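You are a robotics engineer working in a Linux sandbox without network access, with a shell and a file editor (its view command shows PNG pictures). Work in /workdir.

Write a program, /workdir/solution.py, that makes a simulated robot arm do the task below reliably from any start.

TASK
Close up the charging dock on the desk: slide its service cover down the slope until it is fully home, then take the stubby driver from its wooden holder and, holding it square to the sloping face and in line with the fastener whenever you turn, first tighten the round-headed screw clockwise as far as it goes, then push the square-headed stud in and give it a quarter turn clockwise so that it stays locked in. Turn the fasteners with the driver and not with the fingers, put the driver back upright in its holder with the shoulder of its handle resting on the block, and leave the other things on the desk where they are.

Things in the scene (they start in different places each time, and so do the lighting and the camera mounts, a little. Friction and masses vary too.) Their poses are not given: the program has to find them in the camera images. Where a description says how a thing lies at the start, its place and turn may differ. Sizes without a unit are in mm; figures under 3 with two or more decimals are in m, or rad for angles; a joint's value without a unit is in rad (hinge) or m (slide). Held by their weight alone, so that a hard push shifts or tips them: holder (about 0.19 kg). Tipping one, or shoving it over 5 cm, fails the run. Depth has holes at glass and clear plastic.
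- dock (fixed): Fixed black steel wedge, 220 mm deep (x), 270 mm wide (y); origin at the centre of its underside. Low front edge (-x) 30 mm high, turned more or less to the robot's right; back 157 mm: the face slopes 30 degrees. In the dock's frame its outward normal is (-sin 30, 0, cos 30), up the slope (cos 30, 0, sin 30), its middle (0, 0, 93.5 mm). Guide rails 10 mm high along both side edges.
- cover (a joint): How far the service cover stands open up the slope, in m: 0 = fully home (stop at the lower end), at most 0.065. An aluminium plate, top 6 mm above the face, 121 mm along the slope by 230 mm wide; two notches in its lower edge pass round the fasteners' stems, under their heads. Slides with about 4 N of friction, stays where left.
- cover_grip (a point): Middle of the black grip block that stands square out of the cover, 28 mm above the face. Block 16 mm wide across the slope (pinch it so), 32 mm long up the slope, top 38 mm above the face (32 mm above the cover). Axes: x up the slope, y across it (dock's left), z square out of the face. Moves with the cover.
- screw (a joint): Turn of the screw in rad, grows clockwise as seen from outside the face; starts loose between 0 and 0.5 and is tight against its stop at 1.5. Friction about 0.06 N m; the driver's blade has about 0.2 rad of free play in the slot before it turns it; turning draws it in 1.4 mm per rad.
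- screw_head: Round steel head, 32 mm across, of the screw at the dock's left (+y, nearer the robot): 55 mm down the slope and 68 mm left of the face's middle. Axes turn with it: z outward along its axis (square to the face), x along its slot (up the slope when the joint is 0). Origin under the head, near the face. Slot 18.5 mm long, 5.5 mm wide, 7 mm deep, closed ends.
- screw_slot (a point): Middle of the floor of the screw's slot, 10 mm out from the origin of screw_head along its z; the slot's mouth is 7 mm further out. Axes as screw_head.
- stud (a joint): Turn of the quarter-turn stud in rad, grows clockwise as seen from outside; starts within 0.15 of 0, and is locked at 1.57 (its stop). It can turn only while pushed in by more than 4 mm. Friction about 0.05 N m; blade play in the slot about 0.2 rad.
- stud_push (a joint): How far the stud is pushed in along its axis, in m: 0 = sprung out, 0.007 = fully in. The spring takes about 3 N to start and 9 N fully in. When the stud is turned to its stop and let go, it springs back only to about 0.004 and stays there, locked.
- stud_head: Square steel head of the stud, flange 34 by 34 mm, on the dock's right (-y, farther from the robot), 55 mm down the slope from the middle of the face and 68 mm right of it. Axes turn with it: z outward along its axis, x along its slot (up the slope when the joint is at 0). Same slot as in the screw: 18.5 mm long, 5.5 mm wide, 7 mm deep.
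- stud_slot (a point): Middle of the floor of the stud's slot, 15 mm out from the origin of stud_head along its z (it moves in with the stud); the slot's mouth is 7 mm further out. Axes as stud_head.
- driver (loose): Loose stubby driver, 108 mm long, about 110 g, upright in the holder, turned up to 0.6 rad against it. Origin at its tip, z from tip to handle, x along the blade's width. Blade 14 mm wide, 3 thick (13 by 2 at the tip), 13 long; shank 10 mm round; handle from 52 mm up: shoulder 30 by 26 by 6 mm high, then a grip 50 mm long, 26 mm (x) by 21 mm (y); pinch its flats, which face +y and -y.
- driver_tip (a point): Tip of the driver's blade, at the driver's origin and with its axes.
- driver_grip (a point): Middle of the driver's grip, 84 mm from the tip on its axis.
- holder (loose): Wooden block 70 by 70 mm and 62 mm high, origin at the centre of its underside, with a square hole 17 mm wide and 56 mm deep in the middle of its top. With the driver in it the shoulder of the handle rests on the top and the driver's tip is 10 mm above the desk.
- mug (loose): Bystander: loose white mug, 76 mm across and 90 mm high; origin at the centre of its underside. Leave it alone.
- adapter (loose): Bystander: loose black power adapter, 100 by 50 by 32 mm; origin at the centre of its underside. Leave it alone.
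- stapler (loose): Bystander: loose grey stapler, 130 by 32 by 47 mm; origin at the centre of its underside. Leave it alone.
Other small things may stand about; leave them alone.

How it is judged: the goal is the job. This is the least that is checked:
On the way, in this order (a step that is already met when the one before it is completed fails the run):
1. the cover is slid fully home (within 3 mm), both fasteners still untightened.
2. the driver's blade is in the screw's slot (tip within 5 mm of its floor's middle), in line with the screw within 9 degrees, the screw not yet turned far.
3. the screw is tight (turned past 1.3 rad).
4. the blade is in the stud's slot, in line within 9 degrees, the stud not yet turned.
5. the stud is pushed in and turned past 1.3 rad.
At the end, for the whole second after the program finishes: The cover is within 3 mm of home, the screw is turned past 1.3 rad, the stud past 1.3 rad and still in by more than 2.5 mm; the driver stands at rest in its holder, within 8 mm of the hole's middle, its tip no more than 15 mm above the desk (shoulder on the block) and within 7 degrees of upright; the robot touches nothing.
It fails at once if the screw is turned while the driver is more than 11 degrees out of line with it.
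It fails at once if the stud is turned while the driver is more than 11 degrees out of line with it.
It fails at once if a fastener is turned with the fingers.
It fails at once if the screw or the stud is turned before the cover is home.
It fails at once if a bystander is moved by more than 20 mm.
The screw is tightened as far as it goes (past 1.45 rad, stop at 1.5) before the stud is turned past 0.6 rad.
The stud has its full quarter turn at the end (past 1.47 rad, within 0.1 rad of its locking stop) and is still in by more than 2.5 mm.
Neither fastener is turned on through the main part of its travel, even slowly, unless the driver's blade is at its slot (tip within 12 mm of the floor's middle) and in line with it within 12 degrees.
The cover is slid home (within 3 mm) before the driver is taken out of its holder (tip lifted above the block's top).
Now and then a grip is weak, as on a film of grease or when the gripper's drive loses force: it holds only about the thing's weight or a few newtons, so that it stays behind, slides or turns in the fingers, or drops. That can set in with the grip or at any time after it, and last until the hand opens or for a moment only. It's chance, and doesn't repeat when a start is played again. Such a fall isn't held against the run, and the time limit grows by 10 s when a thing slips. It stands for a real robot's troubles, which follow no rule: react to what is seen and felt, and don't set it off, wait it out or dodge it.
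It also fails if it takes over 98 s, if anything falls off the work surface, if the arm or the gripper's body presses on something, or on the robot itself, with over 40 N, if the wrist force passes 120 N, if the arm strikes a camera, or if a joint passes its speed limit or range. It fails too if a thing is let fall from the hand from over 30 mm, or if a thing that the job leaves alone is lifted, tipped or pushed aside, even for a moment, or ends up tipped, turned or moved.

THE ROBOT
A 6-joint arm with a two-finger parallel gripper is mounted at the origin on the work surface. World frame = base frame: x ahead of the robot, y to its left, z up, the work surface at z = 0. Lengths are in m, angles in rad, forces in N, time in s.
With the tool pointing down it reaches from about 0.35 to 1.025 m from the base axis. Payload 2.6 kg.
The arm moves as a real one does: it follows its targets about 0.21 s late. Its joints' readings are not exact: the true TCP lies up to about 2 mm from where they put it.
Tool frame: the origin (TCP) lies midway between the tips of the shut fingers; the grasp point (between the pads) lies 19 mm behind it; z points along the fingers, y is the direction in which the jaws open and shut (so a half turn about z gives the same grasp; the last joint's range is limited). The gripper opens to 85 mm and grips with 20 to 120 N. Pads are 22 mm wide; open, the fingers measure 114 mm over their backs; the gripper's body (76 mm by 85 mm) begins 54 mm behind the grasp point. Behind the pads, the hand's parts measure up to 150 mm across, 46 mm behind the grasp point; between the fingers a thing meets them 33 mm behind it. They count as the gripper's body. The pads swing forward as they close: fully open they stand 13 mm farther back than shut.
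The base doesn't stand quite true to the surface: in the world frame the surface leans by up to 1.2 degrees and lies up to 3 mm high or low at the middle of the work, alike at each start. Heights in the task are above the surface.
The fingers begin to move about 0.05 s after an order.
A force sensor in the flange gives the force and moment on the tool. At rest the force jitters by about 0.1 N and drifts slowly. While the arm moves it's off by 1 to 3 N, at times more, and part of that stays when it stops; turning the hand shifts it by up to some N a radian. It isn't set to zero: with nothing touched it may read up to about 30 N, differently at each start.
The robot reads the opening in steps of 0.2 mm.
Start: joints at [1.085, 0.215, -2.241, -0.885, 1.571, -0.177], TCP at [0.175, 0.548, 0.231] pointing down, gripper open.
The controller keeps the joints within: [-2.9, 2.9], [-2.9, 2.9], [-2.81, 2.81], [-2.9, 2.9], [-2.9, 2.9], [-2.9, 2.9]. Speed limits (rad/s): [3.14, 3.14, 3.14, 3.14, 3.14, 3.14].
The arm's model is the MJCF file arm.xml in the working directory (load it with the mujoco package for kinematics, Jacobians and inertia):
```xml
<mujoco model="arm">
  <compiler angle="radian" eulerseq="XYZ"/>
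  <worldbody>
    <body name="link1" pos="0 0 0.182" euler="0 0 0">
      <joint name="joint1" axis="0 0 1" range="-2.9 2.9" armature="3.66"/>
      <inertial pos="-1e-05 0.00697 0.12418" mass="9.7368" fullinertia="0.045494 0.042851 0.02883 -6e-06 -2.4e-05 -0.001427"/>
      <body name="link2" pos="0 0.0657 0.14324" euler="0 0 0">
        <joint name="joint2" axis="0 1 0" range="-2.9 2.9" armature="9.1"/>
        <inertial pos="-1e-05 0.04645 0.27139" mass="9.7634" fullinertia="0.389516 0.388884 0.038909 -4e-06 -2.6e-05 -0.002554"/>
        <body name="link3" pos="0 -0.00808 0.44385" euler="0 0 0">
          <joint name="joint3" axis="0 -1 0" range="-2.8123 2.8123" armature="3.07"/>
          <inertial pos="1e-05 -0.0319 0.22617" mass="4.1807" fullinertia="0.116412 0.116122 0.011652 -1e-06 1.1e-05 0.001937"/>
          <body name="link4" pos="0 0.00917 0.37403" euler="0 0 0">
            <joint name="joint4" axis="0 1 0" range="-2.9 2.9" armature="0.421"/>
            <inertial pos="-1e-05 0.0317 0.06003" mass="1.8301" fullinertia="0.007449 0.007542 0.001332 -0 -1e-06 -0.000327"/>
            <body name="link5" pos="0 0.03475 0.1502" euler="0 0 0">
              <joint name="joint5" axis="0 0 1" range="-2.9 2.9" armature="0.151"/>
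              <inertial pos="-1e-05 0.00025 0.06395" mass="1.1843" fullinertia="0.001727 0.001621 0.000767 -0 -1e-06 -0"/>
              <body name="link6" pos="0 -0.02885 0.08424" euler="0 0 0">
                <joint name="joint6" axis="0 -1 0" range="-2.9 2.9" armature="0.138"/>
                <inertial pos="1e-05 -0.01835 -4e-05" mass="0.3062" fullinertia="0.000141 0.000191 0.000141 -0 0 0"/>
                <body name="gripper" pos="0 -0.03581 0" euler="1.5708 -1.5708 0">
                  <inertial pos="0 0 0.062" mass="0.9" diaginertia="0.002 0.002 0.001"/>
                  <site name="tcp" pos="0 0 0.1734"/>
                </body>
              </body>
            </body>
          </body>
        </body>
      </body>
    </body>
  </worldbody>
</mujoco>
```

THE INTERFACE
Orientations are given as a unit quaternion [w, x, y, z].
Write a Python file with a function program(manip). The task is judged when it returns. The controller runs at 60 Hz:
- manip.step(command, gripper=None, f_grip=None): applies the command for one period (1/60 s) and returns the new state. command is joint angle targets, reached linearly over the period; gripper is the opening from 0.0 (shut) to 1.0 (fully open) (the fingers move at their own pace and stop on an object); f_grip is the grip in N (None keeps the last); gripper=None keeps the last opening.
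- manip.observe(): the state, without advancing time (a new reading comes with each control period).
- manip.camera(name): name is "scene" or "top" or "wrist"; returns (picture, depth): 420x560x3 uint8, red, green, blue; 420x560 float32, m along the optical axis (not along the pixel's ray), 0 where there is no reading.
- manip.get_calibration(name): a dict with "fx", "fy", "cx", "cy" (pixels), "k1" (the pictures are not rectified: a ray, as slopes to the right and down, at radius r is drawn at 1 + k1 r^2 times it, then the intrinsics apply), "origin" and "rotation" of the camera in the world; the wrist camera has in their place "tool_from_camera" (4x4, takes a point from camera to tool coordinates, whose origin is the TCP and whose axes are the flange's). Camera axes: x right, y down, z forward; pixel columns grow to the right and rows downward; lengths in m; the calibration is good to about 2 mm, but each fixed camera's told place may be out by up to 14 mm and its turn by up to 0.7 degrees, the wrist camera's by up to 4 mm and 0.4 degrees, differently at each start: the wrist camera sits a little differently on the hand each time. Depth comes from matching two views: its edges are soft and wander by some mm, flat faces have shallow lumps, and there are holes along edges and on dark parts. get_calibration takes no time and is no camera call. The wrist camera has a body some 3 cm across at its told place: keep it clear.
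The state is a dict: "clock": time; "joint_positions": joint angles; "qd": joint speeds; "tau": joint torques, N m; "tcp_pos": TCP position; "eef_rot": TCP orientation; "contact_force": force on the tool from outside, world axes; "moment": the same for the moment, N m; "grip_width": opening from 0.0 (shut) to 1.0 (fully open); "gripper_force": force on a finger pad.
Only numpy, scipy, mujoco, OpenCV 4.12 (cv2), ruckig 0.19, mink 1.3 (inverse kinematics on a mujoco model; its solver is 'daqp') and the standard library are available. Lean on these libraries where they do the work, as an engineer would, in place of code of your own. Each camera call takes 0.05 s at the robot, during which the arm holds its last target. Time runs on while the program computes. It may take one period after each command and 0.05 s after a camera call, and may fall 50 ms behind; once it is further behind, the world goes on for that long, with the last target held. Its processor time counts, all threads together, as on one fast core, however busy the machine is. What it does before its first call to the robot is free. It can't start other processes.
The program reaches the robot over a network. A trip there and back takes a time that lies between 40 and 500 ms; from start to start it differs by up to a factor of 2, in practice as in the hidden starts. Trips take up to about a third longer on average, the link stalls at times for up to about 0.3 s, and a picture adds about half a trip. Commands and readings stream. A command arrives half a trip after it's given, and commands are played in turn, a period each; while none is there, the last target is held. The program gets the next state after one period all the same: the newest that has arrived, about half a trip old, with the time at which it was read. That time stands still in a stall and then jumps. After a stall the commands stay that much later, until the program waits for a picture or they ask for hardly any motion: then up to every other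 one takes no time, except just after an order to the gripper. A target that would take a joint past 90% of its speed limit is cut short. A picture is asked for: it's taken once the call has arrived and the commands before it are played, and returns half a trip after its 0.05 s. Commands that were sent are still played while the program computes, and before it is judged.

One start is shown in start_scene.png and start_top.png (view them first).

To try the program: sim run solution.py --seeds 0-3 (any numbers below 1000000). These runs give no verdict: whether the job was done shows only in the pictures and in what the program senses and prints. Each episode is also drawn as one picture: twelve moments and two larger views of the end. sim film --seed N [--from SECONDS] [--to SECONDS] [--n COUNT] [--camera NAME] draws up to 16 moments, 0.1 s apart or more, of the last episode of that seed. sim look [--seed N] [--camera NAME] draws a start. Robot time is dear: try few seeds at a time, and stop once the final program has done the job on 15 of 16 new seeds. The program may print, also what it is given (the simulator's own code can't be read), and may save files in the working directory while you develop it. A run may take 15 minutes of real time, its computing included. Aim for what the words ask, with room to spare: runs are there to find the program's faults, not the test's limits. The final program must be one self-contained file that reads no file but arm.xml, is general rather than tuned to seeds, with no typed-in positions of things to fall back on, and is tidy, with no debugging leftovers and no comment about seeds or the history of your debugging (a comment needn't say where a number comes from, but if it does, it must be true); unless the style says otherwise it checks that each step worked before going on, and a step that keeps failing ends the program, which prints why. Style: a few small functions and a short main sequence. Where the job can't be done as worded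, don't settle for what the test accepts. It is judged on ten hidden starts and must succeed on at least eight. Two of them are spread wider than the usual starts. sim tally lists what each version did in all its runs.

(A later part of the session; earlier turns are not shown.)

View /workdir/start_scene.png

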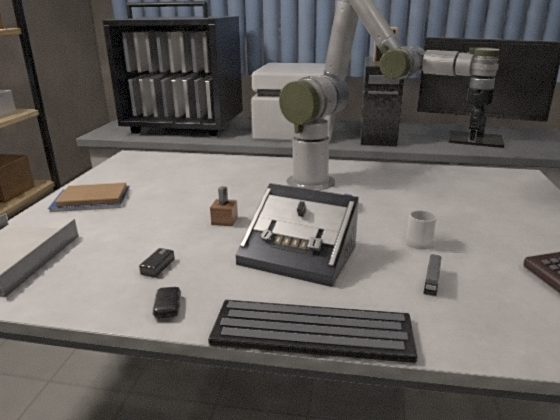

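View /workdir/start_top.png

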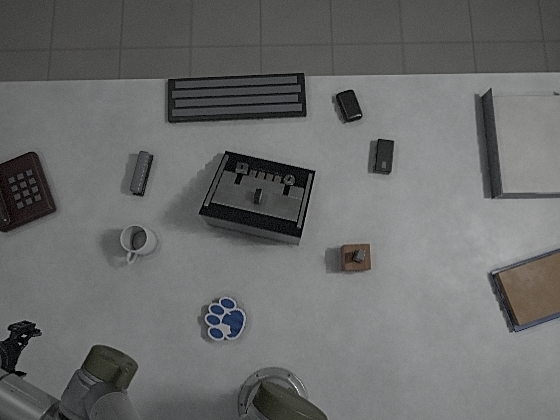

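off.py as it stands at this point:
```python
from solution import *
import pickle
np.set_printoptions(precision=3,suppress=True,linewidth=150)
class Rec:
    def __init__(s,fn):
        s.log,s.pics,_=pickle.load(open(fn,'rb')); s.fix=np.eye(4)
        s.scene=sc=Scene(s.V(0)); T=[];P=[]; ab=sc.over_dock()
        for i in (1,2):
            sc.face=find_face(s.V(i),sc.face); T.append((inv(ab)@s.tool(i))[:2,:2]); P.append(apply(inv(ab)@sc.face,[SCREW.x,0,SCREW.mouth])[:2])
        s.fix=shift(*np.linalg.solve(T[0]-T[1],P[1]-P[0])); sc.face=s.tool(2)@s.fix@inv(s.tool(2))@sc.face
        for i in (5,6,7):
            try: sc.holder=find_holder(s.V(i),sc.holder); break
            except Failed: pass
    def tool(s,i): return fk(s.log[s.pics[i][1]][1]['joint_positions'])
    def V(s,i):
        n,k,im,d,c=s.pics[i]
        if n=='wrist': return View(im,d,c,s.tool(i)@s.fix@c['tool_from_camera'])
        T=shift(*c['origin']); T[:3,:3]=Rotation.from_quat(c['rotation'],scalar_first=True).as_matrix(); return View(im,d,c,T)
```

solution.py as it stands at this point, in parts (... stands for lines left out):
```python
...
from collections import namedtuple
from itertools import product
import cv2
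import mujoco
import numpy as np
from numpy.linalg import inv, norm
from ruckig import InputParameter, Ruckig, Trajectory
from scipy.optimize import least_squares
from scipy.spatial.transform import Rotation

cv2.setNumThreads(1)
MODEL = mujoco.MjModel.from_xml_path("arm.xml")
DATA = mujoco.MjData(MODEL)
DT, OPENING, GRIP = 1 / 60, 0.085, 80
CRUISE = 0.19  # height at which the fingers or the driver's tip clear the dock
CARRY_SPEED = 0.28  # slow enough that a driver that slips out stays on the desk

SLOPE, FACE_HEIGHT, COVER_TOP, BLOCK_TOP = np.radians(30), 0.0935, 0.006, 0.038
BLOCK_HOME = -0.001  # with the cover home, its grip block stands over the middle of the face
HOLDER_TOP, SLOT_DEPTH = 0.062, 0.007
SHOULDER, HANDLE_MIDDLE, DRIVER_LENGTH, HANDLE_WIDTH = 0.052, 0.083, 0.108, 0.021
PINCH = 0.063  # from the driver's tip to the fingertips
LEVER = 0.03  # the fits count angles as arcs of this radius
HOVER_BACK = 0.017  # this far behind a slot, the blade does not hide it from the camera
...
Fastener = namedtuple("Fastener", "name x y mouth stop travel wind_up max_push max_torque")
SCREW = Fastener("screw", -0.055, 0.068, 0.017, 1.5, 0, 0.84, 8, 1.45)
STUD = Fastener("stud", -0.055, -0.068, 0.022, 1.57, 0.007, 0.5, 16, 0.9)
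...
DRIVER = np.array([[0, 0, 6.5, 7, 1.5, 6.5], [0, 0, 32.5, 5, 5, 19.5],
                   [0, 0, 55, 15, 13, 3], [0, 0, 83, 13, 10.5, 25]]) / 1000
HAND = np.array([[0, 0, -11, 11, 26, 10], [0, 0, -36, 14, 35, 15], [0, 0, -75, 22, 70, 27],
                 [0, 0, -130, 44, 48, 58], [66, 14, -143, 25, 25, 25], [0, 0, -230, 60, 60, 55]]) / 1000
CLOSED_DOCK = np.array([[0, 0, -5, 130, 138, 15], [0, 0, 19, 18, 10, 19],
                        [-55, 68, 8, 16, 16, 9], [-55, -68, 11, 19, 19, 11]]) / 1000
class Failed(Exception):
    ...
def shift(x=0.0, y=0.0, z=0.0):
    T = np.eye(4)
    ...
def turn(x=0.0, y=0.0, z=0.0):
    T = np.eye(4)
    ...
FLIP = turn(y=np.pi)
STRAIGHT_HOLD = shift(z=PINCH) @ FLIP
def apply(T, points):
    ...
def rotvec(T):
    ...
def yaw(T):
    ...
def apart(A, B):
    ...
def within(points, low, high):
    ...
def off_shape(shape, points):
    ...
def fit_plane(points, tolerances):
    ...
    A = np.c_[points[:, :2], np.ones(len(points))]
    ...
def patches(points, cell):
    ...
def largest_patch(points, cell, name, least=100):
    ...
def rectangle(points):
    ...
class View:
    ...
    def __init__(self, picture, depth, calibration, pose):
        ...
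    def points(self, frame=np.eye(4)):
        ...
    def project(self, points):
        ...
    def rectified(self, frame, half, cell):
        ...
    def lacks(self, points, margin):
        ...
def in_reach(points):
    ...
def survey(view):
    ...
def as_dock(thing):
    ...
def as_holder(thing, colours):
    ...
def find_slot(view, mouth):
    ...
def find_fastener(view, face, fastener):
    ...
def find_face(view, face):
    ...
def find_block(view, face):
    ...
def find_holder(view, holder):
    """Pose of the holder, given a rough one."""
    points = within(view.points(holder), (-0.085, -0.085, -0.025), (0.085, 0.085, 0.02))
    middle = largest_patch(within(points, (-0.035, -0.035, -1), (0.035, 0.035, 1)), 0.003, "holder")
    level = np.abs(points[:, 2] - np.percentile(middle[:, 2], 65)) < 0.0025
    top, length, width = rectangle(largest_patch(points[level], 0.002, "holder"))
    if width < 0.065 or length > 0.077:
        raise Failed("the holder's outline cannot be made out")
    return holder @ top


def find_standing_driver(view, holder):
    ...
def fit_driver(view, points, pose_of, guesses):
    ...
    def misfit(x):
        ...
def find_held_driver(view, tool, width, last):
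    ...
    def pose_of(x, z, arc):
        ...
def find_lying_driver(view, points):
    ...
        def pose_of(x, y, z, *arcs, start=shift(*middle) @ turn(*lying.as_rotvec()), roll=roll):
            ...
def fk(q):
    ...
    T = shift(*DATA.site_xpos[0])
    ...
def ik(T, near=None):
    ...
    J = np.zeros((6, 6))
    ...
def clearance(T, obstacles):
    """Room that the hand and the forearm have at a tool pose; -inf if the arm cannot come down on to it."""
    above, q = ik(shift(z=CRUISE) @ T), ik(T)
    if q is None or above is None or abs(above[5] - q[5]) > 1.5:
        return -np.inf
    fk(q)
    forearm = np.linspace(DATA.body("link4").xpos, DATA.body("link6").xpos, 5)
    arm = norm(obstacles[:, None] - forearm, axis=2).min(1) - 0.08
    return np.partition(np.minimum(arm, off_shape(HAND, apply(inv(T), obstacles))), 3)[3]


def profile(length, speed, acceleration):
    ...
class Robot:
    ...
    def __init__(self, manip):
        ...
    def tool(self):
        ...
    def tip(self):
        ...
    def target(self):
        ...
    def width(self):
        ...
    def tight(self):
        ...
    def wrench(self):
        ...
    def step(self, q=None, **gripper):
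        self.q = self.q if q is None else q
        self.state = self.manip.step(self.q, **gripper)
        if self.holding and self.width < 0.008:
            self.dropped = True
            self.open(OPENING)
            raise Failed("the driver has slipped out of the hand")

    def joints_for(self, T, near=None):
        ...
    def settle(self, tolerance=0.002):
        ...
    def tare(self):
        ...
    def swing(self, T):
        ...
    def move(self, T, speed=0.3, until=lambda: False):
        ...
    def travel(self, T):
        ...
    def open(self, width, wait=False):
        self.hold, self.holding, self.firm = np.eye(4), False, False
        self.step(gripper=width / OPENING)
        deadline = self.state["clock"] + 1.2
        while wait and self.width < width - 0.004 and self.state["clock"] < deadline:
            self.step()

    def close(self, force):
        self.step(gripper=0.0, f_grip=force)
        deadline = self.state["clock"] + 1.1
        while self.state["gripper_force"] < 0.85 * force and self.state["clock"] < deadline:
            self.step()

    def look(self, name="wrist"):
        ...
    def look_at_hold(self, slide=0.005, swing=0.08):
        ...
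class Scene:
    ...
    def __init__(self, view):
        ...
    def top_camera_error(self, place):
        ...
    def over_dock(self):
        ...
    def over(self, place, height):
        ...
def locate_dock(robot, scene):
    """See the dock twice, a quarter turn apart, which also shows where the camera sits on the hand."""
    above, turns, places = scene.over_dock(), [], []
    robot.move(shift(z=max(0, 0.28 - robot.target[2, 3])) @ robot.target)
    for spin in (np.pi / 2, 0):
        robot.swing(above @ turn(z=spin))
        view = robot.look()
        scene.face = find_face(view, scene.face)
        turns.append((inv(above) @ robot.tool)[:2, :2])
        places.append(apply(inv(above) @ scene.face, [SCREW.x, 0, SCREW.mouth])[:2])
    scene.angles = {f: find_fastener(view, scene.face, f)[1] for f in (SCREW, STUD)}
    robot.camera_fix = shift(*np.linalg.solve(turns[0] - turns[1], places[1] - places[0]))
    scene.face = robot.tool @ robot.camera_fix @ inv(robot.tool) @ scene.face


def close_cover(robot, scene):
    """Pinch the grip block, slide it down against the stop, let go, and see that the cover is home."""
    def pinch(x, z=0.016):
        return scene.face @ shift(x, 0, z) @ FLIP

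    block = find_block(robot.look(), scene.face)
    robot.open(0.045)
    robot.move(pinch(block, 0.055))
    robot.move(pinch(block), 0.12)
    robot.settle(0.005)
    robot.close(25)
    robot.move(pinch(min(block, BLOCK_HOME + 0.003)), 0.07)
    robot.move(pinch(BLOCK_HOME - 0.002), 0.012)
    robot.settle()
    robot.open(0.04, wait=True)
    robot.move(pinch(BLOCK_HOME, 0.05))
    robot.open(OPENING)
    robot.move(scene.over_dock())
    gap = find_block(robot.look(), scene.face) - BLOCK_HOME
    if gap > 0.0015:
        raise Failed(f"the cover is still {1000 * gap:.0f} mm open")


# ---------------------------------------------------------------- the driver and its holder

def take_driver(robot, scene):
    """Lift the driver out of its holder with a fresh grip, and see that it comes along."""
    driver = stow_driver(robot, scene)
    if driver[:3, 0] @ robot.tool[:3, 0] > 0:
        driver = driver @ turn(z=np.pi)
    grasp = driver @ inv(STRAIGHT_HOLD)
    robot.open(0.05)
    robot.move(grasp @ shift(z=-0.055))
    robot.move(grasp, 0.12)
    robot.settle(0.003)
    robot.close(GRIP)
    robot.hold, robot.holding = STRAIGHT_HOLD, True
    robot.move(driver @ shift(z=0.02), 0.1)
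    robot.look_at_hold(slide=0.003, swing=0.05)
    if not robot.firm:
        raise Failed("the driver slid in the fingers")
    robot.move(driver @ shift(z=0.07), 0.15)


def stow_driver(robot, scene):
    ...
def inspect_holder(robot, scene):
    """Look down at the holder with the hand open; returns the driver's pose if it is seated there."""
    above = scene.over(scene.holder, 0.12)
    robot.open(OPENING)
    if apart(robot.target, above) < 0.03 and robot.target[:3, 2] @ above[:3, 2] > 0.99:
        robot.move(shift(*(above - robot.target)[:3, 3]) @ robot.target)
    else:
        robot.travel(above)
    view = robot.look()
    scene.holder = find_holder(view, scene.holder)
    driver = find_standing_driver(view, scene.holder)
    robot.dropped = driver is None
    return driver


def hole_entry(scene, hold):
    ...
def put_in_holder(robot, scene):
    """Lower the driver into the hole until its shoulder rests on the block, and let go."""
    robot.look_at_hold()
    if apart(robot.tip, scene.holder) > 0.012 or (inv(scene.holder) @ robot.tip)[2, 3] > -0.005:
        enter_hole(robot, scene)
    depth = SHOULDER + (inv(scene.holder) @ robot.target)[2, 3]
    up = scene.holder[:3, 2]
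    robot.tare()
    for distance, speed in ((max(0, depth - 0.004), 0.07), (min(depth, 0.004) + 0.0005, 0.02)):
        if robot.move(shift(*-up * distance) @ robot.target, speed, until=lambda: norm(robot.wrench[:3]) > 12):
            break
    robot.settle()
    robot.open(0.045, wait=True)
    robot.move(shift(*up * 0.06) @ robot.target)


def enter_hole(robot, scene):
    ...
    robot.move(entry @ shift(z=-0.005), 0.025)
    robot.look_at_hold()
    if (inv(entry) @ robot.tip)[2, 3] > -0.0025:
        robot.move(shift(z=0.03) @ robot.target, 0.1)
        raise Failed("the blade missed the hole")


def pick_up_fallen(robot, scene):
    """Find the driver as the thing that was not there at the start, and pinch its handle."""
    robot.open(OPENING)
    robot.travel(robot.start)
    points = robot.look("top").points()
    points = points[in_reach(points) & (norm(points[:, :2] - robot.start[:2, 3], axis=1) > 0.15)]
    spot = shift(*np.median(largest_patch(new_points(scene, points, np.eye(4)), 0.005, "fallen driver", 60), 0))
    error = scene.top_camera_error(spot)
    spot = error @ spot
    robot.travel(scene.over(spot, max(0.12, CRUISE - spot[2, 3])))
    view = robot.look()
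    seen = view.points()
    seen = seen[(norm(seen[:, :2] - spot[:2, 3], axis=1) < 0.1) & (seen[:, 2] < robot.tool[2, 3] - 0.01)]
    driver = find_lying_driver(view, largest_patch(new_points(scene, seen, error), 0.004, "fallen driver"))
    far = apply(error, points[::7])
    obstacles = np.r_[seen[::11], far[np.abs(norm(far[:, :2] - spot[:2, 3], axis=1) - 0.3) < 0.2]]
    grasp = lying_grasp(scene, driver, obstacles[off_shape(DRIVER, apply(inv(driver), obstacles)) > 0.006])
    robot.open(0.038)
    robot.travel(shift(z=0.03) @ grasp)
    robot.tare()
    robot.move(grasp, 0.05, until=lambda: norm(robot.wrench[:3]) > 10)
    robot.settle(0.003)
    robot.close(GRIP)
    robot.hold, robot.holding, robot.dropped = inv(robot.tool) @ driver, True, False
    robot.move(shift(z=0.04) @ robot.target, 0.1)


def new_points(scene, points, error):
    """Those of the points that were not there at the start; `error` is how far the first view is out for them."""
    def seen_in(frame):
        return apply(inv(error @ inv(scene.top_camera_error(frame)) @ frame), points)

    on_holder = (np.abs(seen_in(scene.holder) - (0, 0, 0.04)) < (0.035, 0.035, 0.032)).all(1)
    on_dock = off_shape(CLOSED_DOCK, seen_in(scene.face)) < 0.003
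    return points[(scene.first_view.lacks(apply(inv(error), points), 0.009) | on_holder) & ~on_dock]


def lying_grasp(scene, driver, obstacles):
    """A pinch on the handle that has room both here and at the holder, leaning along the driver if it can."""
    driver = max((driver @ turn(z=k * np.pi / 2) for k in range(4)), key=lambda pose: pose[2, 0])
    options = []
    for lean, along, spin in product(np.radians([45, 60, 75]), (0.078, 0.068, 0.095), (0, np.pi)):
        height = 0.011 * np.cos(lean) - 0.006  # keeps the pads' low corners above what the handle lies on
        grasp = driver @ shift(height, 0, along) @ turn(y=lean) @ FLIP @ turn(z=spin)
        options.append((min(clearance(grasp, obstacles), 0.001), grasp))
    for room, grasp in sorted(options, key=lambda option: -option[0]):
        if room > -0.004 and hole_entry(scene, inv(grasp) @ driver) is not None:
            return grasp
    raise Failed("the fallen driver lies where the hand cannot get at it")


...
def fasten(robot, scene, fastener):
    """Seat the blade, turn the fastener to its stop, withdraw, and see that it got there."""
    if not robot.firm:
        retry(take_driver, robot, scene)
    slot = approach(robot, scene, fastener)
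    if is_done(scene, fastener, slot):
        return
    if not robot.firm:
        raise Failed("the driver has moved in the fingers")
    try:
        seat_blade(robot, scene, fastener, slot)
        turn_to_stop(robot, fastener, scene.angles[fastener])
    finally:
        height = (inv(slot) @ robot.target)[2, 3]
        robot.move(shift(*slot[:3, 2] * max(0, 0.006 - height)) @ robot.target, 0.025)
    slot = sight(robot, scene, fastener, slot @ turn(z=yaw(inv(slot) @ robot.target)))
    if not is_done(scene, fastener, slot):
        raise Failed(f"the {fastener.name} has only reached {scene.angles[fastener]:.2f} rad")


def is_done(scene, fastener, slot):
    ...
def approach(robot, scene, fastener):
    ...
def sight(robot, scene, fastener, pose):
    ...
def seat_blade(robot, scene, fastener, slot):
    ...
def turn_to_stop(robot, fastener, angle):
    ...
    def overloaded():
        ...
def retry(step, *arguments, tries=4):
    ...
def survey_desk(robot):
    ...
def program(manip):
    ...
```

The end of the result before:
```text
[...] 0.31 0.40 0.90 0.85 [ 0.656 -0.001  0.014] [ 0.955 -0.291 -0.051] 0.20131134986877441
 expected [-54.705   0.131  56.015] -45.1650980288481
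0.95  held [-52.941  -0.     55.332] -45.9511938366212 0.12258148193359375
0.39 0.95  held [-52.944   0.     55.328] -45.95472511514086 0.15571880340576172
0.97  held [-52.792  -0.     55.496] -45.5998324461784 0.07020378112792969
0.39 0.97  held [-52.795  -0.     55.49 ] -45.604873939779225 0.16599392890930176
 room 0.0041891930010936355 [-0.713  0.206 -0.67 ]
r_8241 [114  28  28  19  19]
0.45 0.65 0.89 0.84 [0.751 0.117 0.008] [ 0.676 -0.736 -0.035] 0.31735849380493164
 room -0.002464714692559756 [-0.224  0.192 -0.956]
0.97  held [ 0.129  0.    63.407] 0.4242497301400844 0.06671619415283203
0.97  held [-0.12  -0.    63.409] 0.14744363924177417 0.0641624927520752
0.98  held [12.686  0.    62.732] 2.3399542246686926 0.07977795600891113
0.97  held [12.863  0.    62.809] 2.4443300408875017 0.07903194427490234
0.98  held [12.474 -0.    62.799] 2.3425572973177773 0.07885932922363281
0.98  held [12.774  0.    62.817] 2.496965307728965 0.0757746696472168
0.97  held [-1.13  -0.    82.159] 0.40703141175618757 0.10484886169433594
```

```bash
cd /workdir; cat > t.py <<'E'
from off import *
import time,solution
for f,i in (('b_7779',8),('b_9976',8),('b_9976',12)):
        r=Rec(f'keep/{f}.pkl'); scene=r.scene
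        points=r.V(i).points(); points=points[in_reach(points)]
        n=new_points(scene,points,np.eye(4))
        spot = shift(*np.median(largest_patch(n, 0.005, "fallen driver", 60), 0))
        error = scene.top_camera_error(spot); spot = error @ spot
        view=r.V(i+1); seen = view.points()
        seen = seen[(norm(seen[:, :2] - spot[:2, 3], axis=1) < 0.1) & (seen[:, 2] < r.tool(i+1)[2, 3] - 0.01)]
        driver = find_lying_driver(view,largest_patch(new_points(scene, seen, error), 0.004, "fallen driver"))
        far = apply(error, points[::7])
        obstacles = np.r_[seen[::11], far[np.abs(norm(far[:, :2] - spot[:2, 3], axis=1) - 0.3) < 0.2]]
        ob=obstacles[off_shape(DRIVER, apply(inv(driver), obstacles)) > 0.006]
        d=max((driver @ turn(z=k * np.pi / 2) for k in range(4)), key=lambda pose: pose[2, 0])
        print(f,driver[:3,0],driver[:3,1])
        for lean in np.radians([45,60,75,82,90]):
            G=[d @ shift(0.011 * np.cos(lean) - 0.006, 0, al) @ turn(y=lean) @ FLIP @ turn(z=sp) for al in (.078,.068,.095) for sp in (0,np.pi)]
            print(np.array([clearance(g,ob)*1e3 for g in G]),np.array([np.sort(off_shape(HAND,apply(inv(g),ob)))[3]*1e3 for g in G]),[hole_entry(scene,inv(g)@d) is not None for g in G[:2]],ik(G[1]))
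E
python t.py
```

```text
b_7779 [-0.027  0.085  0.996] [ 0.795  0.606 -0.03 ]
[-68.792 -68.792 -69.199 -69.2   -68.909 -68.911] [-1.061  2.045  1.259  3.047  0.834  1.142] [True, True] [-0.425  1.466 -1.729 -2.424  1.182  0.314]
[ -8.442  -8.441  -5.42   -5.42  -11.053 -11.053] [ 2.179  2.179 -2.216 -2.216  1.21   1.21 ] [True, True] [-0.459  1.268 -1.876 -2.121  1.291  0.372]
[-19.589 -19.59  -24.489 -24.486 -13.067 -13.067] [-13.067 -13.067 -13.067 -13.067 -13.067 -13.067] [True, True] [-0.494  1.088 -1.911 -1.735  1.405  0.394]
[-22.985 -22.986 -24.919 -24.919 -21.346 -21.346] [-13.03  -11.849 -11.849 -11.638 -13.067 -13.067] [True, True] [-0.511  1.02  -1.891 -1.535  1.456  0.394]
[-23.302 -23.302 -19.384 -19.385 -24.753 -24.753] [-12.193 -11.849  -8.471  -8.471 -12.193 -11.849] [False, False] [-0.529  0.961 -1.841 -1.298  1.511  0.388]
b_9976 [-0.038  0.046  0.998] [ 0.278  0.96  -0.033]
[   -inf -66.935    -inf -69.237    -inf -58.417] [ 4.656  4.656 -1.88  -1.88  -4.162  6.404] [True, True] [-0.095  1.468 -1.584 -2.305  1.41   0.102]
[   -inf -71.015    -inf -68.753    -inf -70.805] [ 0.341  0.341 -3.758 -3.758  6.438  6.438] [True, True] [-0.106  1.279 -1.711 -1.981  1.448  0.131]
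[   -inf -36.126    -inf -32.429    -inf -44.89 ] [-0.471 -0.471 -5.271 -5.271  4.099  4.099] [True, True] [-0.118  1.118 -1.72  -1.571  1.489  0.146]
[  -inf -7.554   -inf -7.847   -inf -9.691] [-1.779 -1.779 -6.087 -6.087  6.144  6.144] [True, True] [-0.124  1.063 -1.685 -1.359  1.509  0.149]
[  -inf -3.566   -inf -6.925   -inf -1.753] [-1.917 -1.917 -6.137 -6.137  5.828  5.828] [False, False] [-0.13   1.02  -1.615 -1.109  1.53   0.15 ]
b_9976 [-0.048  0.031  0.998] [ 0.33   0.944 -0.014]
[   -inf -70.26     -inf -70.458    -inf -61.737] [ 4.041  4.041 -1.735 -1.735 -1.632  6.642] [True, True] [-0.086  1.47  -1.576 -2.299  1.376  0.159]
[   -inf -70.965    -inf -67.758    -inf -68.299] [ 0.616  0.616 -3.414 -3.414  6.036  6.036] [True, True] [-0.102  1.281 -1.706 -1.981  1.432  0.19 ]
[   -inf -40.965    -inf -36.755    -inf -49.828] [-0.703 -0.703 -5.059 -5.059  4.385  4.385] [True, True] [-0.12   1.121 -1.719 -1.578  1.491  0.203]
[   -inf  -4.915    -inf  -7.225    -inf -12.426] [-1.807 -1.807 -6.695 -6.695  4.385  4.385] [True, True] [-0.127  1.065 -1.686 -1.369  1.517  0.203]
[  -inf -4.634   -inf -7.225   -inf -1.683] [-2.753 -2.753 -4.469 -4.469  3.611  3.611] [False, False] [-0.136  1.022 -1.619 -1.122  1.546  0.2  ]
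```

```bash
cd /workdir; python - <<'E'
s=open('solution.py').read()
def rep(a,b):
    global s
    assert s.count(a)==1,(a,s.count(a))
    s=s.replace(a,b)
def between(a,b,new):
    global s
    i=s.index(a);j=s.index(b,i); s=s[:i]+new+s[j:]
rep("[45, 60, 75]","[45, 60, 72, 82]")
rep(".min(1) - 0.08",".min(1) - 0.065")
rep("DT, OPENING, GRIP = 1 / 60, 0.085, 80","DT, OPENING, GRIP, MAX_GRIP = 1 / 60, 0.085, 80, 120")
rep("""        self.q = self.q if q is None else q
""","""        self.q = self.q if q is None else q
        if self.holding and self.state["gripper_force"] < GRIP / 2:
            gripper["f_grip"] = MAX_GRIP
""")
rep("""    def close(self, force):
        self.step(gripper=0.0, f_grip=force)""","""    def close(self, force):
        self.step(gripper=0.0, f_grip=force)""")
between("def pick_up_fallen","def new_points",'''def locate_fallen(robot, scene):
    """Find the driver as the thing that was not there at the start; returns its pose and the obstacles round it."""
    robot.travel(robot.start)
    rough = robot.look("top").points()
    rough = rough[in_reach(rough) & (norm(rough[:, :2] - robot.start[:2, 3], axis=1) > 0.15)]
    spot = shift(*np.median(largest_patch(new_points(scene, rough, np.eye(4)), 0.005, "fallen driver", 50), 0))
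    error = scene.top_camera_error(spot)
    spot, rough = error @ spot, apply(error, rough[::7])
    robot.travel(scene.over(spot, max(0.12, CRUISE - spot[2, 3])))
    view = robot.look()
    fine = view.points()
    fine = fine[(norm(fine[:, :2] - spot[:2, 3], axis=1) < 0.1) & (fine[:, 2] < robot.tool[2, 3] - 0.01)]
    fine = fine[view.lacks(fine, -0.004)]  # leaves out the stray points along edges
    driver = find_lying_driver(view, largest_patch(new_points(scene, fine, error), 0.004, "fallen driver"))
    obstacles = np.r_[fine[::11], rough[np.abs(norm(rough[:, :2] - spot[:2, 3], axis=1) - 0.28) < 0.2]]
    return driver, obstacles[off_shape(DRIVER, apply(inv(driver), obstacles)) > 0.006]


def pick_up_fallen(robot, scene):
    driver, obstacles = locate_fallen(robot, scene)
    grasp = lying_grasp(scene, driver, obstacles)
    robot.open(0.038)
    robot.travel(shift(z=0.03) @ grasp)
    robot.tare()
    robot.move(grasp, 0.05, until=lambda: norm(robot.wrench[:3]) > 10)
    robot.settle(0.003)
    robot.close(GRIP)
    robot.hold, robot.holding, robot.dropped = inv(robot.tool) @ driver, True, False
    robot.move(shift(z=0.04) @ robot.target, 0.1)


''')
rep("""    grasp = lying_grasp(scene, driver, obstacles)
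""","""    grasp = lying_grasp(scene, driver, obstacles)
""")
open('solution.py','w').write(s)
E
cat > t.py <<'E'
from off import *
import time,solution
class Fake:
    def __init__(s,r,i): s.r,s.i=r,i; s.start=r.tool(0); s.tool=r.tool(i+1)
    def travel(s,T): pass
    def look(s,n='wrist'): return s.r.V(s.i+(n=='wrist'))
for f,i in (('b_8241',11),('b_6650',8),('b_6650',14),('b_7779',8),('b_9976',8),('b_9976',12),('r_5842',9),('r_8241',11)):
    r=Rec(f'keep/{f}.pkl')
    try:
        d,ob=locate_fallen(Fake(r,i),r.scene); g=lying_grasp(r.scene,d,ob); print(f,d[:3,3],d[:3,2],'room',round(clearance(g,ob)*1e3,1),'lean',np.degrees(np.arccos(-g[:3,2]@d[:3,2])).round())
    except Failed as e: print(f,e)
E
python t.py;  cat solution.py trace.py drop.py harness.py > dev.py; sim run dev.py --seeds 2,4,8 | cut -c1-170
```

```text
b_8241 [0.697 0.039 0.012] [ 0.892 -0.451 -0.04 ] room 6.6 lean 45.0
b_6650 [ 0.866 -0.099  0.009] [-0.839 -0.544 -0.016] room 7.7 lean 60.0
b_6650 [ 0.512 -0.305  0.078] [ 0.819 -0.573 -0.033] room 7.5 lean 45.0
b_7779 [ 0.73  -0.357  0.018] [-0.612  0.788 -0.063] room 5.4 lean 60.0
b_9976 [ 0.882 -0.047  0.018] [-0.928  0.365 -0.07 ] room 6.1 lean 82.0
b_9976 [ 0.886 -0.039  0.014] [-0.95   0.306 -0.058] room 3.4 lean 82.0
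r_5842 [ 0.656 -0.002  0.014] [ 0.965 -0.258 -0.049] room 3.2 lean 45.0
r_8241 [0.747 0.116 0.008] [ 0.709 -0.704 -0.033] room 1.1 lean 72.0
seed 2: ran (85.63 s, 1.39 s of it while the program computed)
  peaks (forces smoothed over 0.04 s; joint_speed as a share of its limit): {'wrist_N': 48.62, 'joint_speed': 0.66}
  printed:
    [5.2] fix [ 2.4966 -0.8029  0.    ] yaw 156.7972 rough err [-9.3013 -2.3789 -8.1132]
    [5.5] block 0.0578
    [12.1] block -0.0012
    [14.7] stowed [ -0.4986   0.0043 -52.2498] holder [ 0.5249 -0.2656  0.0637]
    [22.9] screw [-55.0542  67.9045  16.5164] 0.2371
    [25.4]  seated [-0.8901 -0.0208 -6.3495] [-0.9518  0.7023 -7.7131] tilt 0.2505
    [29.7]  unwound [ -1.4121   2.3521 -18.4926  -1.5869   0.0927   0.0231] peakMz 1.3103
    [31.6] screw [-55.0482  67.633   14.9106] 1.4992
    [33.1] DROP at [0.6157 0.0415 0.1115]
    [33.8] fasten: the driver has slipped out of the hand; trying again
    [38.8] lying 2639 [ 0.75   -0.0957  0.0127] [ 0.372   0.9252 -0.075 ] [-0.9281  0.372  -0.0144]
    [38.8] grasp [ 0.779  -0.0234  0.0086] [-0.2733 -0.7073 -0.652 ] [-0.2527 -0.6012  0.7581]
    [45.3] held [51.8771  0.     56.6985] 44.2433 23.9115
    [49.8] held [52.4954  0.     56.3583] 44.5301 23.9115
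    [51.4] held [52.0859  0.     56.616 ] 44.2739 23.9115
    [56.6] stowed [  1.2731  -1.1439 -52.1656] holder [ 0.5241 -0.2652  0.0637]
    [65.1] stud [-54.551  -68.3808  22.3409] 0.0596
    [68.4]  seated [ -2.081    0.8373 -13.7548] [-1.0639  0.8233 -9.5398] tilt 0.2250
    [72.2]  unwound [ -2.7369  -0.1323 -14.58    -1.4806  -0.2537   0.0317] peakMz 0.4700
    [74.2] stud [-54.405  -69.002   18.2891] 1.5895
    [84.0] stowed [ -0.5075  -0.7776 -52.2768] holder [ 0.5241 -0.2657  0.0643]
    [84.0] Done: screw at 1.50 rad, stud at 1.59 rad, driver stowed.
    data/r_8241.pkl
    weak [(16.8, 16.8, 12.4)]
seed 4: ran (88.48 s, 1.23 s of it while the program computed)
  peaks (forces smoothed over 0.04 s; joint_speed as a share of its limit): {'wrist_N': 36.06, 'joint_speed': 0.67}
  printed:
    [5.7] fix [-0.7052  0.3397  0.    ] yaw 156.6594 rough err [11.1746  2.2663  6.6248]
    [6.1] block 0.0464
    [12.5] block -0.0014
    [15.2] stowed [  0.7039  -0.6406 -52.1108] holder [ 0.5872 -0.3545  0.0615]
    [21.1] DROP at [ 0.6373 -0.2196  0.2003]
    [21.8] fasten: the driver has slipped out of the hand; trying again
    [26.4] lying 1743 [ 0.8659 -0.102   0.009 ] [-0.9657 -0.2589 -0.0222] [-0.0335  0.0392  0.9987]
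    [26.4] grasp [ 0.7906 -0.1223  0.0068] [ 0.5118  0.0955 -0.8538] [-0.8195 -0.2438 -0.5186]
    [33.1] held [-70.1412   0.      37.82  ] -60.5309 19.2295
    [38.5] held [-70.4279   0.      37.7739] -60.5621 19.2295
    [40.1] held [-70.1364   0.      38.1254] -60.2777 19.2295
    [46.2] stowed [ -3.5513  -1.0873 -52.2477] holder [ 0.5871 -0.3536  0.0613]
    [55.1] screw [-54.6877  68.2972  16.7102] 0.2556
    [57.9]  seated [-0.8341  0.1893 -6.0907] [-1.0211  0.1598 -8.2554] tilt 0.2714
    [62.3]  unwound [  4.1551   4.5504 -14.2572  -0.8081  -0.1222  -0.0466] peakMz 1.4340
    [64.2] screw [-54.5882  67.9263  15.1074] 1.4912
    [66.9] stud [-55.0901 -67.848   22.1378] 0.1322
    [70.2]  seated [ -0.8739   0.7058 -13.6193] [ 0.1034  2.2024 -9.7821] tilt 0.2413
    [74.2]  unwound [  4.3077   4.1101 -13.5553  -0.1683  -0.3079  -0.0604] peakMz 0.6370
    [76.5] stud [-54.5511 -68.4152  18.0041] 1.5825
    [87.0] stowed [ -1.8231  -1.6485 -52.263 ] holder [ 0.5865 -0.3547  0.0621]
    [87.0] Done: screw at 1.49 rad, stud at 1.58 rad, driver stowed.
    data/r_6650.pkl
    weak []
seed 8: ran (107.09 s, 1.93 s of it while the program computed)
  peaks (forces smoothed over 0.04 s; joint_speed as a share of its limit): {'wrist_N': 38.95, 'joint_speed': 0.67}
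  printed:
    [5.3] fix [0.7823 1.1301 0.    ] yaw 178.6734 rough err [-0.7553  9.5122  0.5596]
    [5.6] block 0.0387
    [11.9] block -0.0009
    [14.5] stowed [ -0.3406   1.1074 -52.1342] holder [ 0.4409 -0.4617  0.0685]
    [21.2] DROP at [ 0.6197 -0.1485  0.1988]
    [21.9] fasten: the driver has slipped out of the hand; trying again
    [26.5] lying 1531 [ 0.8662 -0.0557  0.0097] [-0.8709  0.4874 -0.0627] [-0.036   0.0639  0.9973]
    [26.5] grasp [ 0.7985 -0.018   0.0004] [ 0.1569 -0.1312 -0.9789] [-0.8574  0.4738 -0.2009]
    [32.2] take_driver: the driver has slipped out of the hand; trying again
    [38.1] lying 1602 [ 0.8669 -0.0583  0.01  ] [-0.8689  0.4908 -0.0637] [-0.0424  0.0543  0.9976]
    [38.1] grasp [ 0.7993 -0.0202  0.0006] [ 0.163  -0.1221 -0.979 ] [-0.8546  0.4785 -0.2019]
    [44.4] held [-74.8276  -0.       4.33  ] -81.1553 24.0787
    [50.0] held [-74.9295  -0.       3.688 ] -81.4856 24.0787
    [51.5] held [-74.8146   0.       4.3839] -80.9965 24.0787
    [58.1] stowed [  1.4     -0.9155 -52.1452] holder [ 0.441  -0.4611  0.0684]
    [61.4] held [-0.2052 -0.     81.2863] 0.8431 20.7344
    [61.4] take_driver: the driver slid in the fingers; trying again
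    [61.6] held [-0.272  0.    81.429] 0.8343 20.7344
    [64.6] stowed [ -0.6033   0.6673 -52.1995] holder [ 0.4405 -0.4616  0.069 ]
    [73.8] screw [-55.0327  67.9241  16.4937] 0.2003
    [76.5]  seated [-0.7925 -0.0046 -6.0758] [-0.755  -0.0635 -8.854 ] tilt 0.2829
    [81.0]  unwound [ -3.0367   7.3379 -18.8057  -0.8557  -0.7344  -0.0813] peakMz 1.5045
    [82.7] screw [-55.0509  67.4443  15.0851] 1.5030
    [85.4] stud [-54.5078 -68.3054  22.5933] -0.0225
    [88.3]  seated [ -0.5132   0.1654 -13.6566] [-1.6299 -0.598  -9.274 ] tilt 0.2170
    [92.4]  unwound [ -3.4598   5.823  -13.566   -0.1925  -0.4011  -0.101 ] peakMz 0.6727
    [94.4] stud [-54.2549 -68.9431  18.5111] 1.5803
    [105.5] stowed [  0.5996   0.6354 -52.1517] holder [ 0.4411 -0.4612  0.0691]
    [105.5] Done: screw at 1.50 rad, stud at 1.58 rad, driver stowed.
    data/r_9976.pkl
    weak [(31.7, 32.0, 4.6), (60.4, 62.6, 6.2)]
seed 2 drawn, picture: /workdir/pics/film_33_2.png
seed 4 drawn, picture: /workdir/pics/film_33_4.png
seed 8 drawn, picture: /workdir/pics/film_33_8.png
3 run
```

```bash
cd /workdir; python - <<'E'
import pickle
log,p,n=pickle.load(open('data/r_9976.pkl','rb'))
print([(round(s['clock'],1),round(s['gripper_force'],1)) for q,s in log if 59.8<s['clock']<62.8][::5])
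E
cat > t.py <<'E'
# kinematic dry run of the main poses for a wide spread of layouts
from solution import *
rng=np.random.default_rng(0); bad={}
for yw in range(60,231,15):
  n=0
  for k in range(25):
    face=shift(rng.uniform(.45,.68),rng.uniform(-.1,.22),FACE_HEIGHT)@turn(z=np.radians(yw))@turn(y=-SLOPE)
    ab=face@shift(-.015,0,.115)@FLIP; why=[]
    if ik(ab) is None: why.append('above')
    if ik(ab@turn(z=np.pi/2)) is None: why.append('spin')
    if ik(face@shift(.06,0,.016)@FLIP) is None: why.append('pinch')
    for f,a in((SCREW,rng.uniform(0,.5)),(STUD,rng.uniform(-.15,.15))):
        slot=face@shift(f.x,f.y,f.mouth)@turn(z=-a); q=ik(slot@inv(STRAIGHT_HOLD)); st=f.stop+f.wind_up-a
        if q is None or q[5]+st>2.83: slot=slot@turn(z=np.pi); q=ik(slot@inv(STRAIGHT_HOLD))
        if q is None or q[5]+st>2.86 or ik(shift(z=.11)@slot@inv(STRAIGHT_HOLD)) is None: why.append(f.name)
    if why: bad.setdefault(yw,[]).append(why)
print(bad)
E
python t.py
```

```text
[(59.8, 0.0), (59.9, 0.0), (60.0, 0.0), (60.1, 0.0), (60.1, 27.1), (60.2, 77.3), (60.3, 81.1), (60.4, 23.7), (60.5, 6.6), (60.6, 6.2), (60.6, 6.2), (60.7, 6.2), (60.8, 5.8), (60.9, 4.7), (61.0, 4.3), (61.1, 6.1), (61.1, 6.2), (61.6, 6.2), (61.7, 6.2), (61.8, 6.2), (61.9, 6.2), (62.0, 6.2), (62.1, 6.2), (62.1, 6.2), (62.2, 6.2), (62.3, 6.2), (62.4, 6.3), (62.5, 6.4), (62.6, 6.5), (62.6, 0.0), (62.7, 0.0)]
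{60: [['spin'], ['spin'], ['spin'], ['screw'], ['spin'], ['spin'], ['above', 'spin', 'screw'], ['screw'], ['spin'], ['screw'], ['above', 'spin', 'screw'], ['spin'], ['screw'], ['spin'], ['spin', 'screw'], ['spin'], ['screw'], ['spin'], ['spin', 'screw'], ['above', 'spin', 'screw'], ['above', 'spin', 'screw', 'stud'], ['above', 'spin', 'screw']], 75: [['spin'], ['spin', 'screw'], ['spin'], ['spin'], ['spin'], ['spin'], ['spin'], ['spin'], ['spin', 'screw'], ['spin'], ['spin'], ['spin'], ['spin'], ['spin'], ['spin'], ['spin', 'screw']], 90: [['spin'], ['spin'], ['spin'], ['spin']]}
```

```bash
cd /workdir; python - <<'E'
s=open('solution.py').read()
def rep(a,b):
    global s
    assert s.count(a)==1,(a,s.count(a))
    s=s.replace(a,b)
rep("DT, OPENING, GRIP, MAX_GRIP = 1 / 60, 0.085, 80, 120","DT, OPENING, GRIP = 1 / 60, 0.085, 80")
rep("""        if self.holding and self.state["gripper_force"] < GRIP / 2:
            gripper["f_grip"] = MAX_GRIP
""","")
rep("""            self.open(OPENING)
            raise""","""            self.open(0.045)
            raise""")
rep("""    above = scene.over(scene.holder, 0.12)
    robot.open(OPENING)
""","""    above = scene.over(scene.holder, 0.12)
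""")
rep("""        robot.travel(above)
    view = robot.look()""","""        robot.travel(above)
    robot.open(OPENING, wait=True)
    view = robot.look()""")
rep("""    robot.travel(robot.start)
""","""    robot.travel(robot.start)
    robot.open(OPENING)
""")
rep("""    for spin in (np.pi / 2, 0):
""","""    for spin in (np.pi / 2 if robot.joints_for(above)[5] < 1 else -np.pi / 2, 0):
""")
rep("""    robot.settle()
    robot.open(0.045, wait=True)
""","""    robot.settle()
    gap = SHOULDER + (inv(scene.holder) @ robot.tip)[2, 3]
    if gap > 0.01:
        robot.move(shift(*up * (SHOULDER + 0.02 - gap)) @ robot.target, 0.1)
        raise Failed("the driver jammed in the hole")
    robot.open(0.045, wait=True)
""")
rep("        retry(take_driver, robot, scene)","        take_driver(robot, scene)")
rep("tries=4","tries=5")
rep("""    level = np.abs(points[:, 2] - np.percentile(middle[:, 2], 65)) < 0.0025
""","""    counts, heights = np.histogram(middle[:, 2], np.arange(-0.025, 0.021, 0.001))
    level = np.abs(points[:, 2] - heights[counts.argmax()] - 0.0005) < 0.0025
""")
open('solution.py','w').write(s)
E
cat > t.py <<'E'
from off import *
import glob
for f in sorted(glob.glob('data/r_*')):
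    r=Rec(f); v=r.V(0); sc=r.scene; p=v.points(sc.rough[1]); k=(abs(p)<(.03,.03,.008)).all(1); c=v.colours[k].astype(float)
    keep=in_reach(v.points()); P=v.points(sc.desk); keep&=P[:,2]>.022; P,C=P[keep],v.colours[keep].astype(float); L=patches(P,.005)
    th=[L==l for l in np.nonzero(np.bincount(L)>150)[0]]
    print(f,np.median(c,0),np.percentile(c[:,0]/c[:,1],[20,50]),np.percentile(c[:,0]/c[:,2],[20,50]),np.sort([as_holder(P[t],C[t])[0] for t in th])[:2],np.sort([as_dock(P[t])[0] for t in th])[:2],(sc.holder-sc.rough[1])[:3,3]*1e3)
E
python t.py
cat > weak.py <<'E'

_step0=Robot.step
_W={'n':0,'done':False}
def _step(self,q=None,**g):
    k=int(_R.pics[0][4]['origin'][0]*1e5)%10000 if _R.pics else 0
    if self.holding and not _W['done']:
        if _W['n']==0 and self.q[5]>1.5 and self.tip[2,3]<.09: _W['n']=1; print('WEAK'); g=dict(gripper=.0209/.085,f_grip=20)
        elif _W['n']:
            _W['n']+=1
            if k==6650 and _W['n']==45: g=dict(gripper=0.,f_grip=80); _W['done']=True
    elif _W['n']: _W['done']=True
    _step0(self,q,**g)
Robot.step=_step
E
cat solution.py trace.py weak.py harness.py > dev.py; sim run dev.py --seeds 2,4 | cut -c1-170
```

```text
data/r_0151.pkl [107.   88.   75.5] [1.18  1.202] [1.348 1.403] [0.008   inf] [0.029   inf] [ 4.963 -1.475 -1.552]
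data/r_5842.pkl [72. 56. 47.] [1.246 1.283] [1.455 1.521] [0.011   inf] [0.038   inf] [-2.499  1.7    9.411]
data/r_6380.pkl [84. 64. 53.] [1.277 1.304] [1.517 1.583] [0.009   inf] [0.045   inf] [ 11.092 -24.327  11.851]
data/r_6650.pkl [108.  86.  72.] [1.227 1.25 ] [1.438 1.5  ] [0.011   inf] [0.03  inf] [12.506 -0.704  7.471]
data/r_7779.pkl [77.  61.5 51. ] [1.223 1.246] [1.452 1.51 ] [0.004   inf] [0.022   inf] [ 3.114 -3.378  5.831]
data/r_8241.pkl [85. 66. 52.] [1.26  1.292] [1.552 1.625] [0.009   inf] [0.048   inf] [-8.177 -5.217 -6.286]
data/r_9103.pkl [94. 72. 58.] [1.276 1.309] [1.535 1.607] [0.007   inf] [0.046   inf] [-3.277  0.229  4.252]
data/r_9450.pkl [86. 69. 57.] [1.218 1.241] [1.45  1.508] [0.007   inf] [0.044   inf] [ -0.032   7.293 -10.284]
data/r_9976.pkl [92. 73. 60.] [1.238 1.26 ] [1.484 1.535] [0.007   inf] [0.004   inf] [-1.188  5.566  1.731]
seed 2: ran (36.33 s, 0.29 s of it while the program computed)
  peaks (forces smoothed over 0.04 s; joint_speed as a share of its limit): {'wrist_N': 47.71, 'joint_speed': 0.66}
  printed:
    [5.2] fix [ 2.5019 -0.8249  0.    ] yaw 156.7941 rough err [-9.2607 -2.3586 -8.1564]
    [5.4] block 0.0578
    [12.2] block -0.0012
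    [14.7] stowed [ -1.4647   0.1252 -52.2013] holder [ 0.5247 -0.2653  0.0636]
    [22.7] screw [-54.964   67.905   16.4345] 0.2480
    [25.4]  seated [-1.3045 -0.0644 -6.2725] [-1.0452  0.3321 -6.9265] tilt 0.2704
    [26.9] WEAK
    [28.4]  unwound [-1.3222 -5.7133  1.4793  0.4143 -0.2838  0.0074] peakMz 0.7000
    [30.1] held [13.03    0.     79.4849] 2.5602 20.9016
    [30.1] fasten: a slot cannot be made out; trying again
    [30.3] held [13.4684 -0.     79.5628] 2.8431 20.9016
    [34.3] fasten: the driver cannot be seen in the hand; trying again
    [34.5] fasten: the driver cannot be seen in the hand; trying again
    [34.7] fasten: the driver cannot be seen in the hand; trying again
    [34.9] Giving up: the driver cannot be seen in the hand
    data/r_8241.pkl
    weak [(28.0, 28.5, 6.8), (28.8, 29.0, 2.6), (29.3, 29.4, 0.6), (29.5, 32.5, 0.6)]
seed 4: ran (64.51 s, 0.47 s of it while the program computed)
  peaks (forces smoothed over 0.04 s; joint_speed as a share of its limit): {'wrist_N': 38.38, 'joint_speed': 0.66}
  printed:
    [5.6] fix [-0.8077  0.3227  0.    ] yaw 156.6268 rough err [11.1348  2.3537  6.6292]
    [6.0] block 0.0465
    [12.4] block -0.0016
    [15.1] stowed [  0.5336  -1.1792 -52.2098] holder [ 0.5875 -0.354   0.0615]
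    [23.6] screw [-54.6545  68.2511  16.6917] 0.2538
    [26.3]  seated [-0.5966  0.1607 -6.0598] [-1.1928  0.2244 -7.9898] tilt 0.2771
    [27.7] WEAK
    [29.4]  unwound [  2.057    0.8938 -11.3985   0.3109  -0.2095  -0.0189] peakMz 0.7609
    [31.1] screw [-54.4642  68.0907  16.1005] 0.9618
    [31.1] fasten: the screw has only reached 0.96 rad; trying again
    [32.3] screw [-54.4651  68.1704  15.9546] 0.9562
    [35.1]  seated [-1.7977 -1.1359 -5.3852] [-0.7008  1.8658 -9.0703] tilt 0.3742
    [38.8]  unwound [  3.1265   5.8188 -13.4113  -1.4424   0.1372  -0.0361] peakMz 1.3972
    [40.7] screw [-54.7171  67.9684  15.1338] 1.5001
    [43.4] stud [-54.9577 -67.8434  22.1317] 0.1366
    [46.4]  seated [ -2.0172   0.6356 -13.5594] [ 0.3065  1.3222 -7.9729] tilt 0.2182
    [50.2]  unwound [  6.3161   7.6828 -15.5986  -1.3412   0.0235  -0.0684] peakMz 0.6197
    [52.3] stud [-54.6026 -68.5858  17.9909] 1.5717
    [63.0] stowed [ -0.9252  -0.4527 -52.2172] holder [ 0.5866 -0.354   0.062 ]
    [63.0] Done: screw at 1.50 rad, stud at 1.57 rad, driver stowed.
    data/r_6650.pkl
    weak []
seed 2 drawn, picture: /workdir/pics/film_35_2.png
seed 4 drawn, picture: /workdir/pics/film_35_4.png
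2 run
/workdir/t.py:7: RuntimeWarning: divide by zero encountered in divide
  print(f,np.median(c,0),np.percentile(c[:,0]/c[:,1],[20,50]),np.percentile(c[:,0]/c[:,2],[20,50]),np.sort([as_holder(P[t],C[t])[0] for t in th])[:2],np.sort([as_dock(P[t])[0] for t in th])[:2],(sc.holder-sc.rough[1])[:3,3]*1e3)
```

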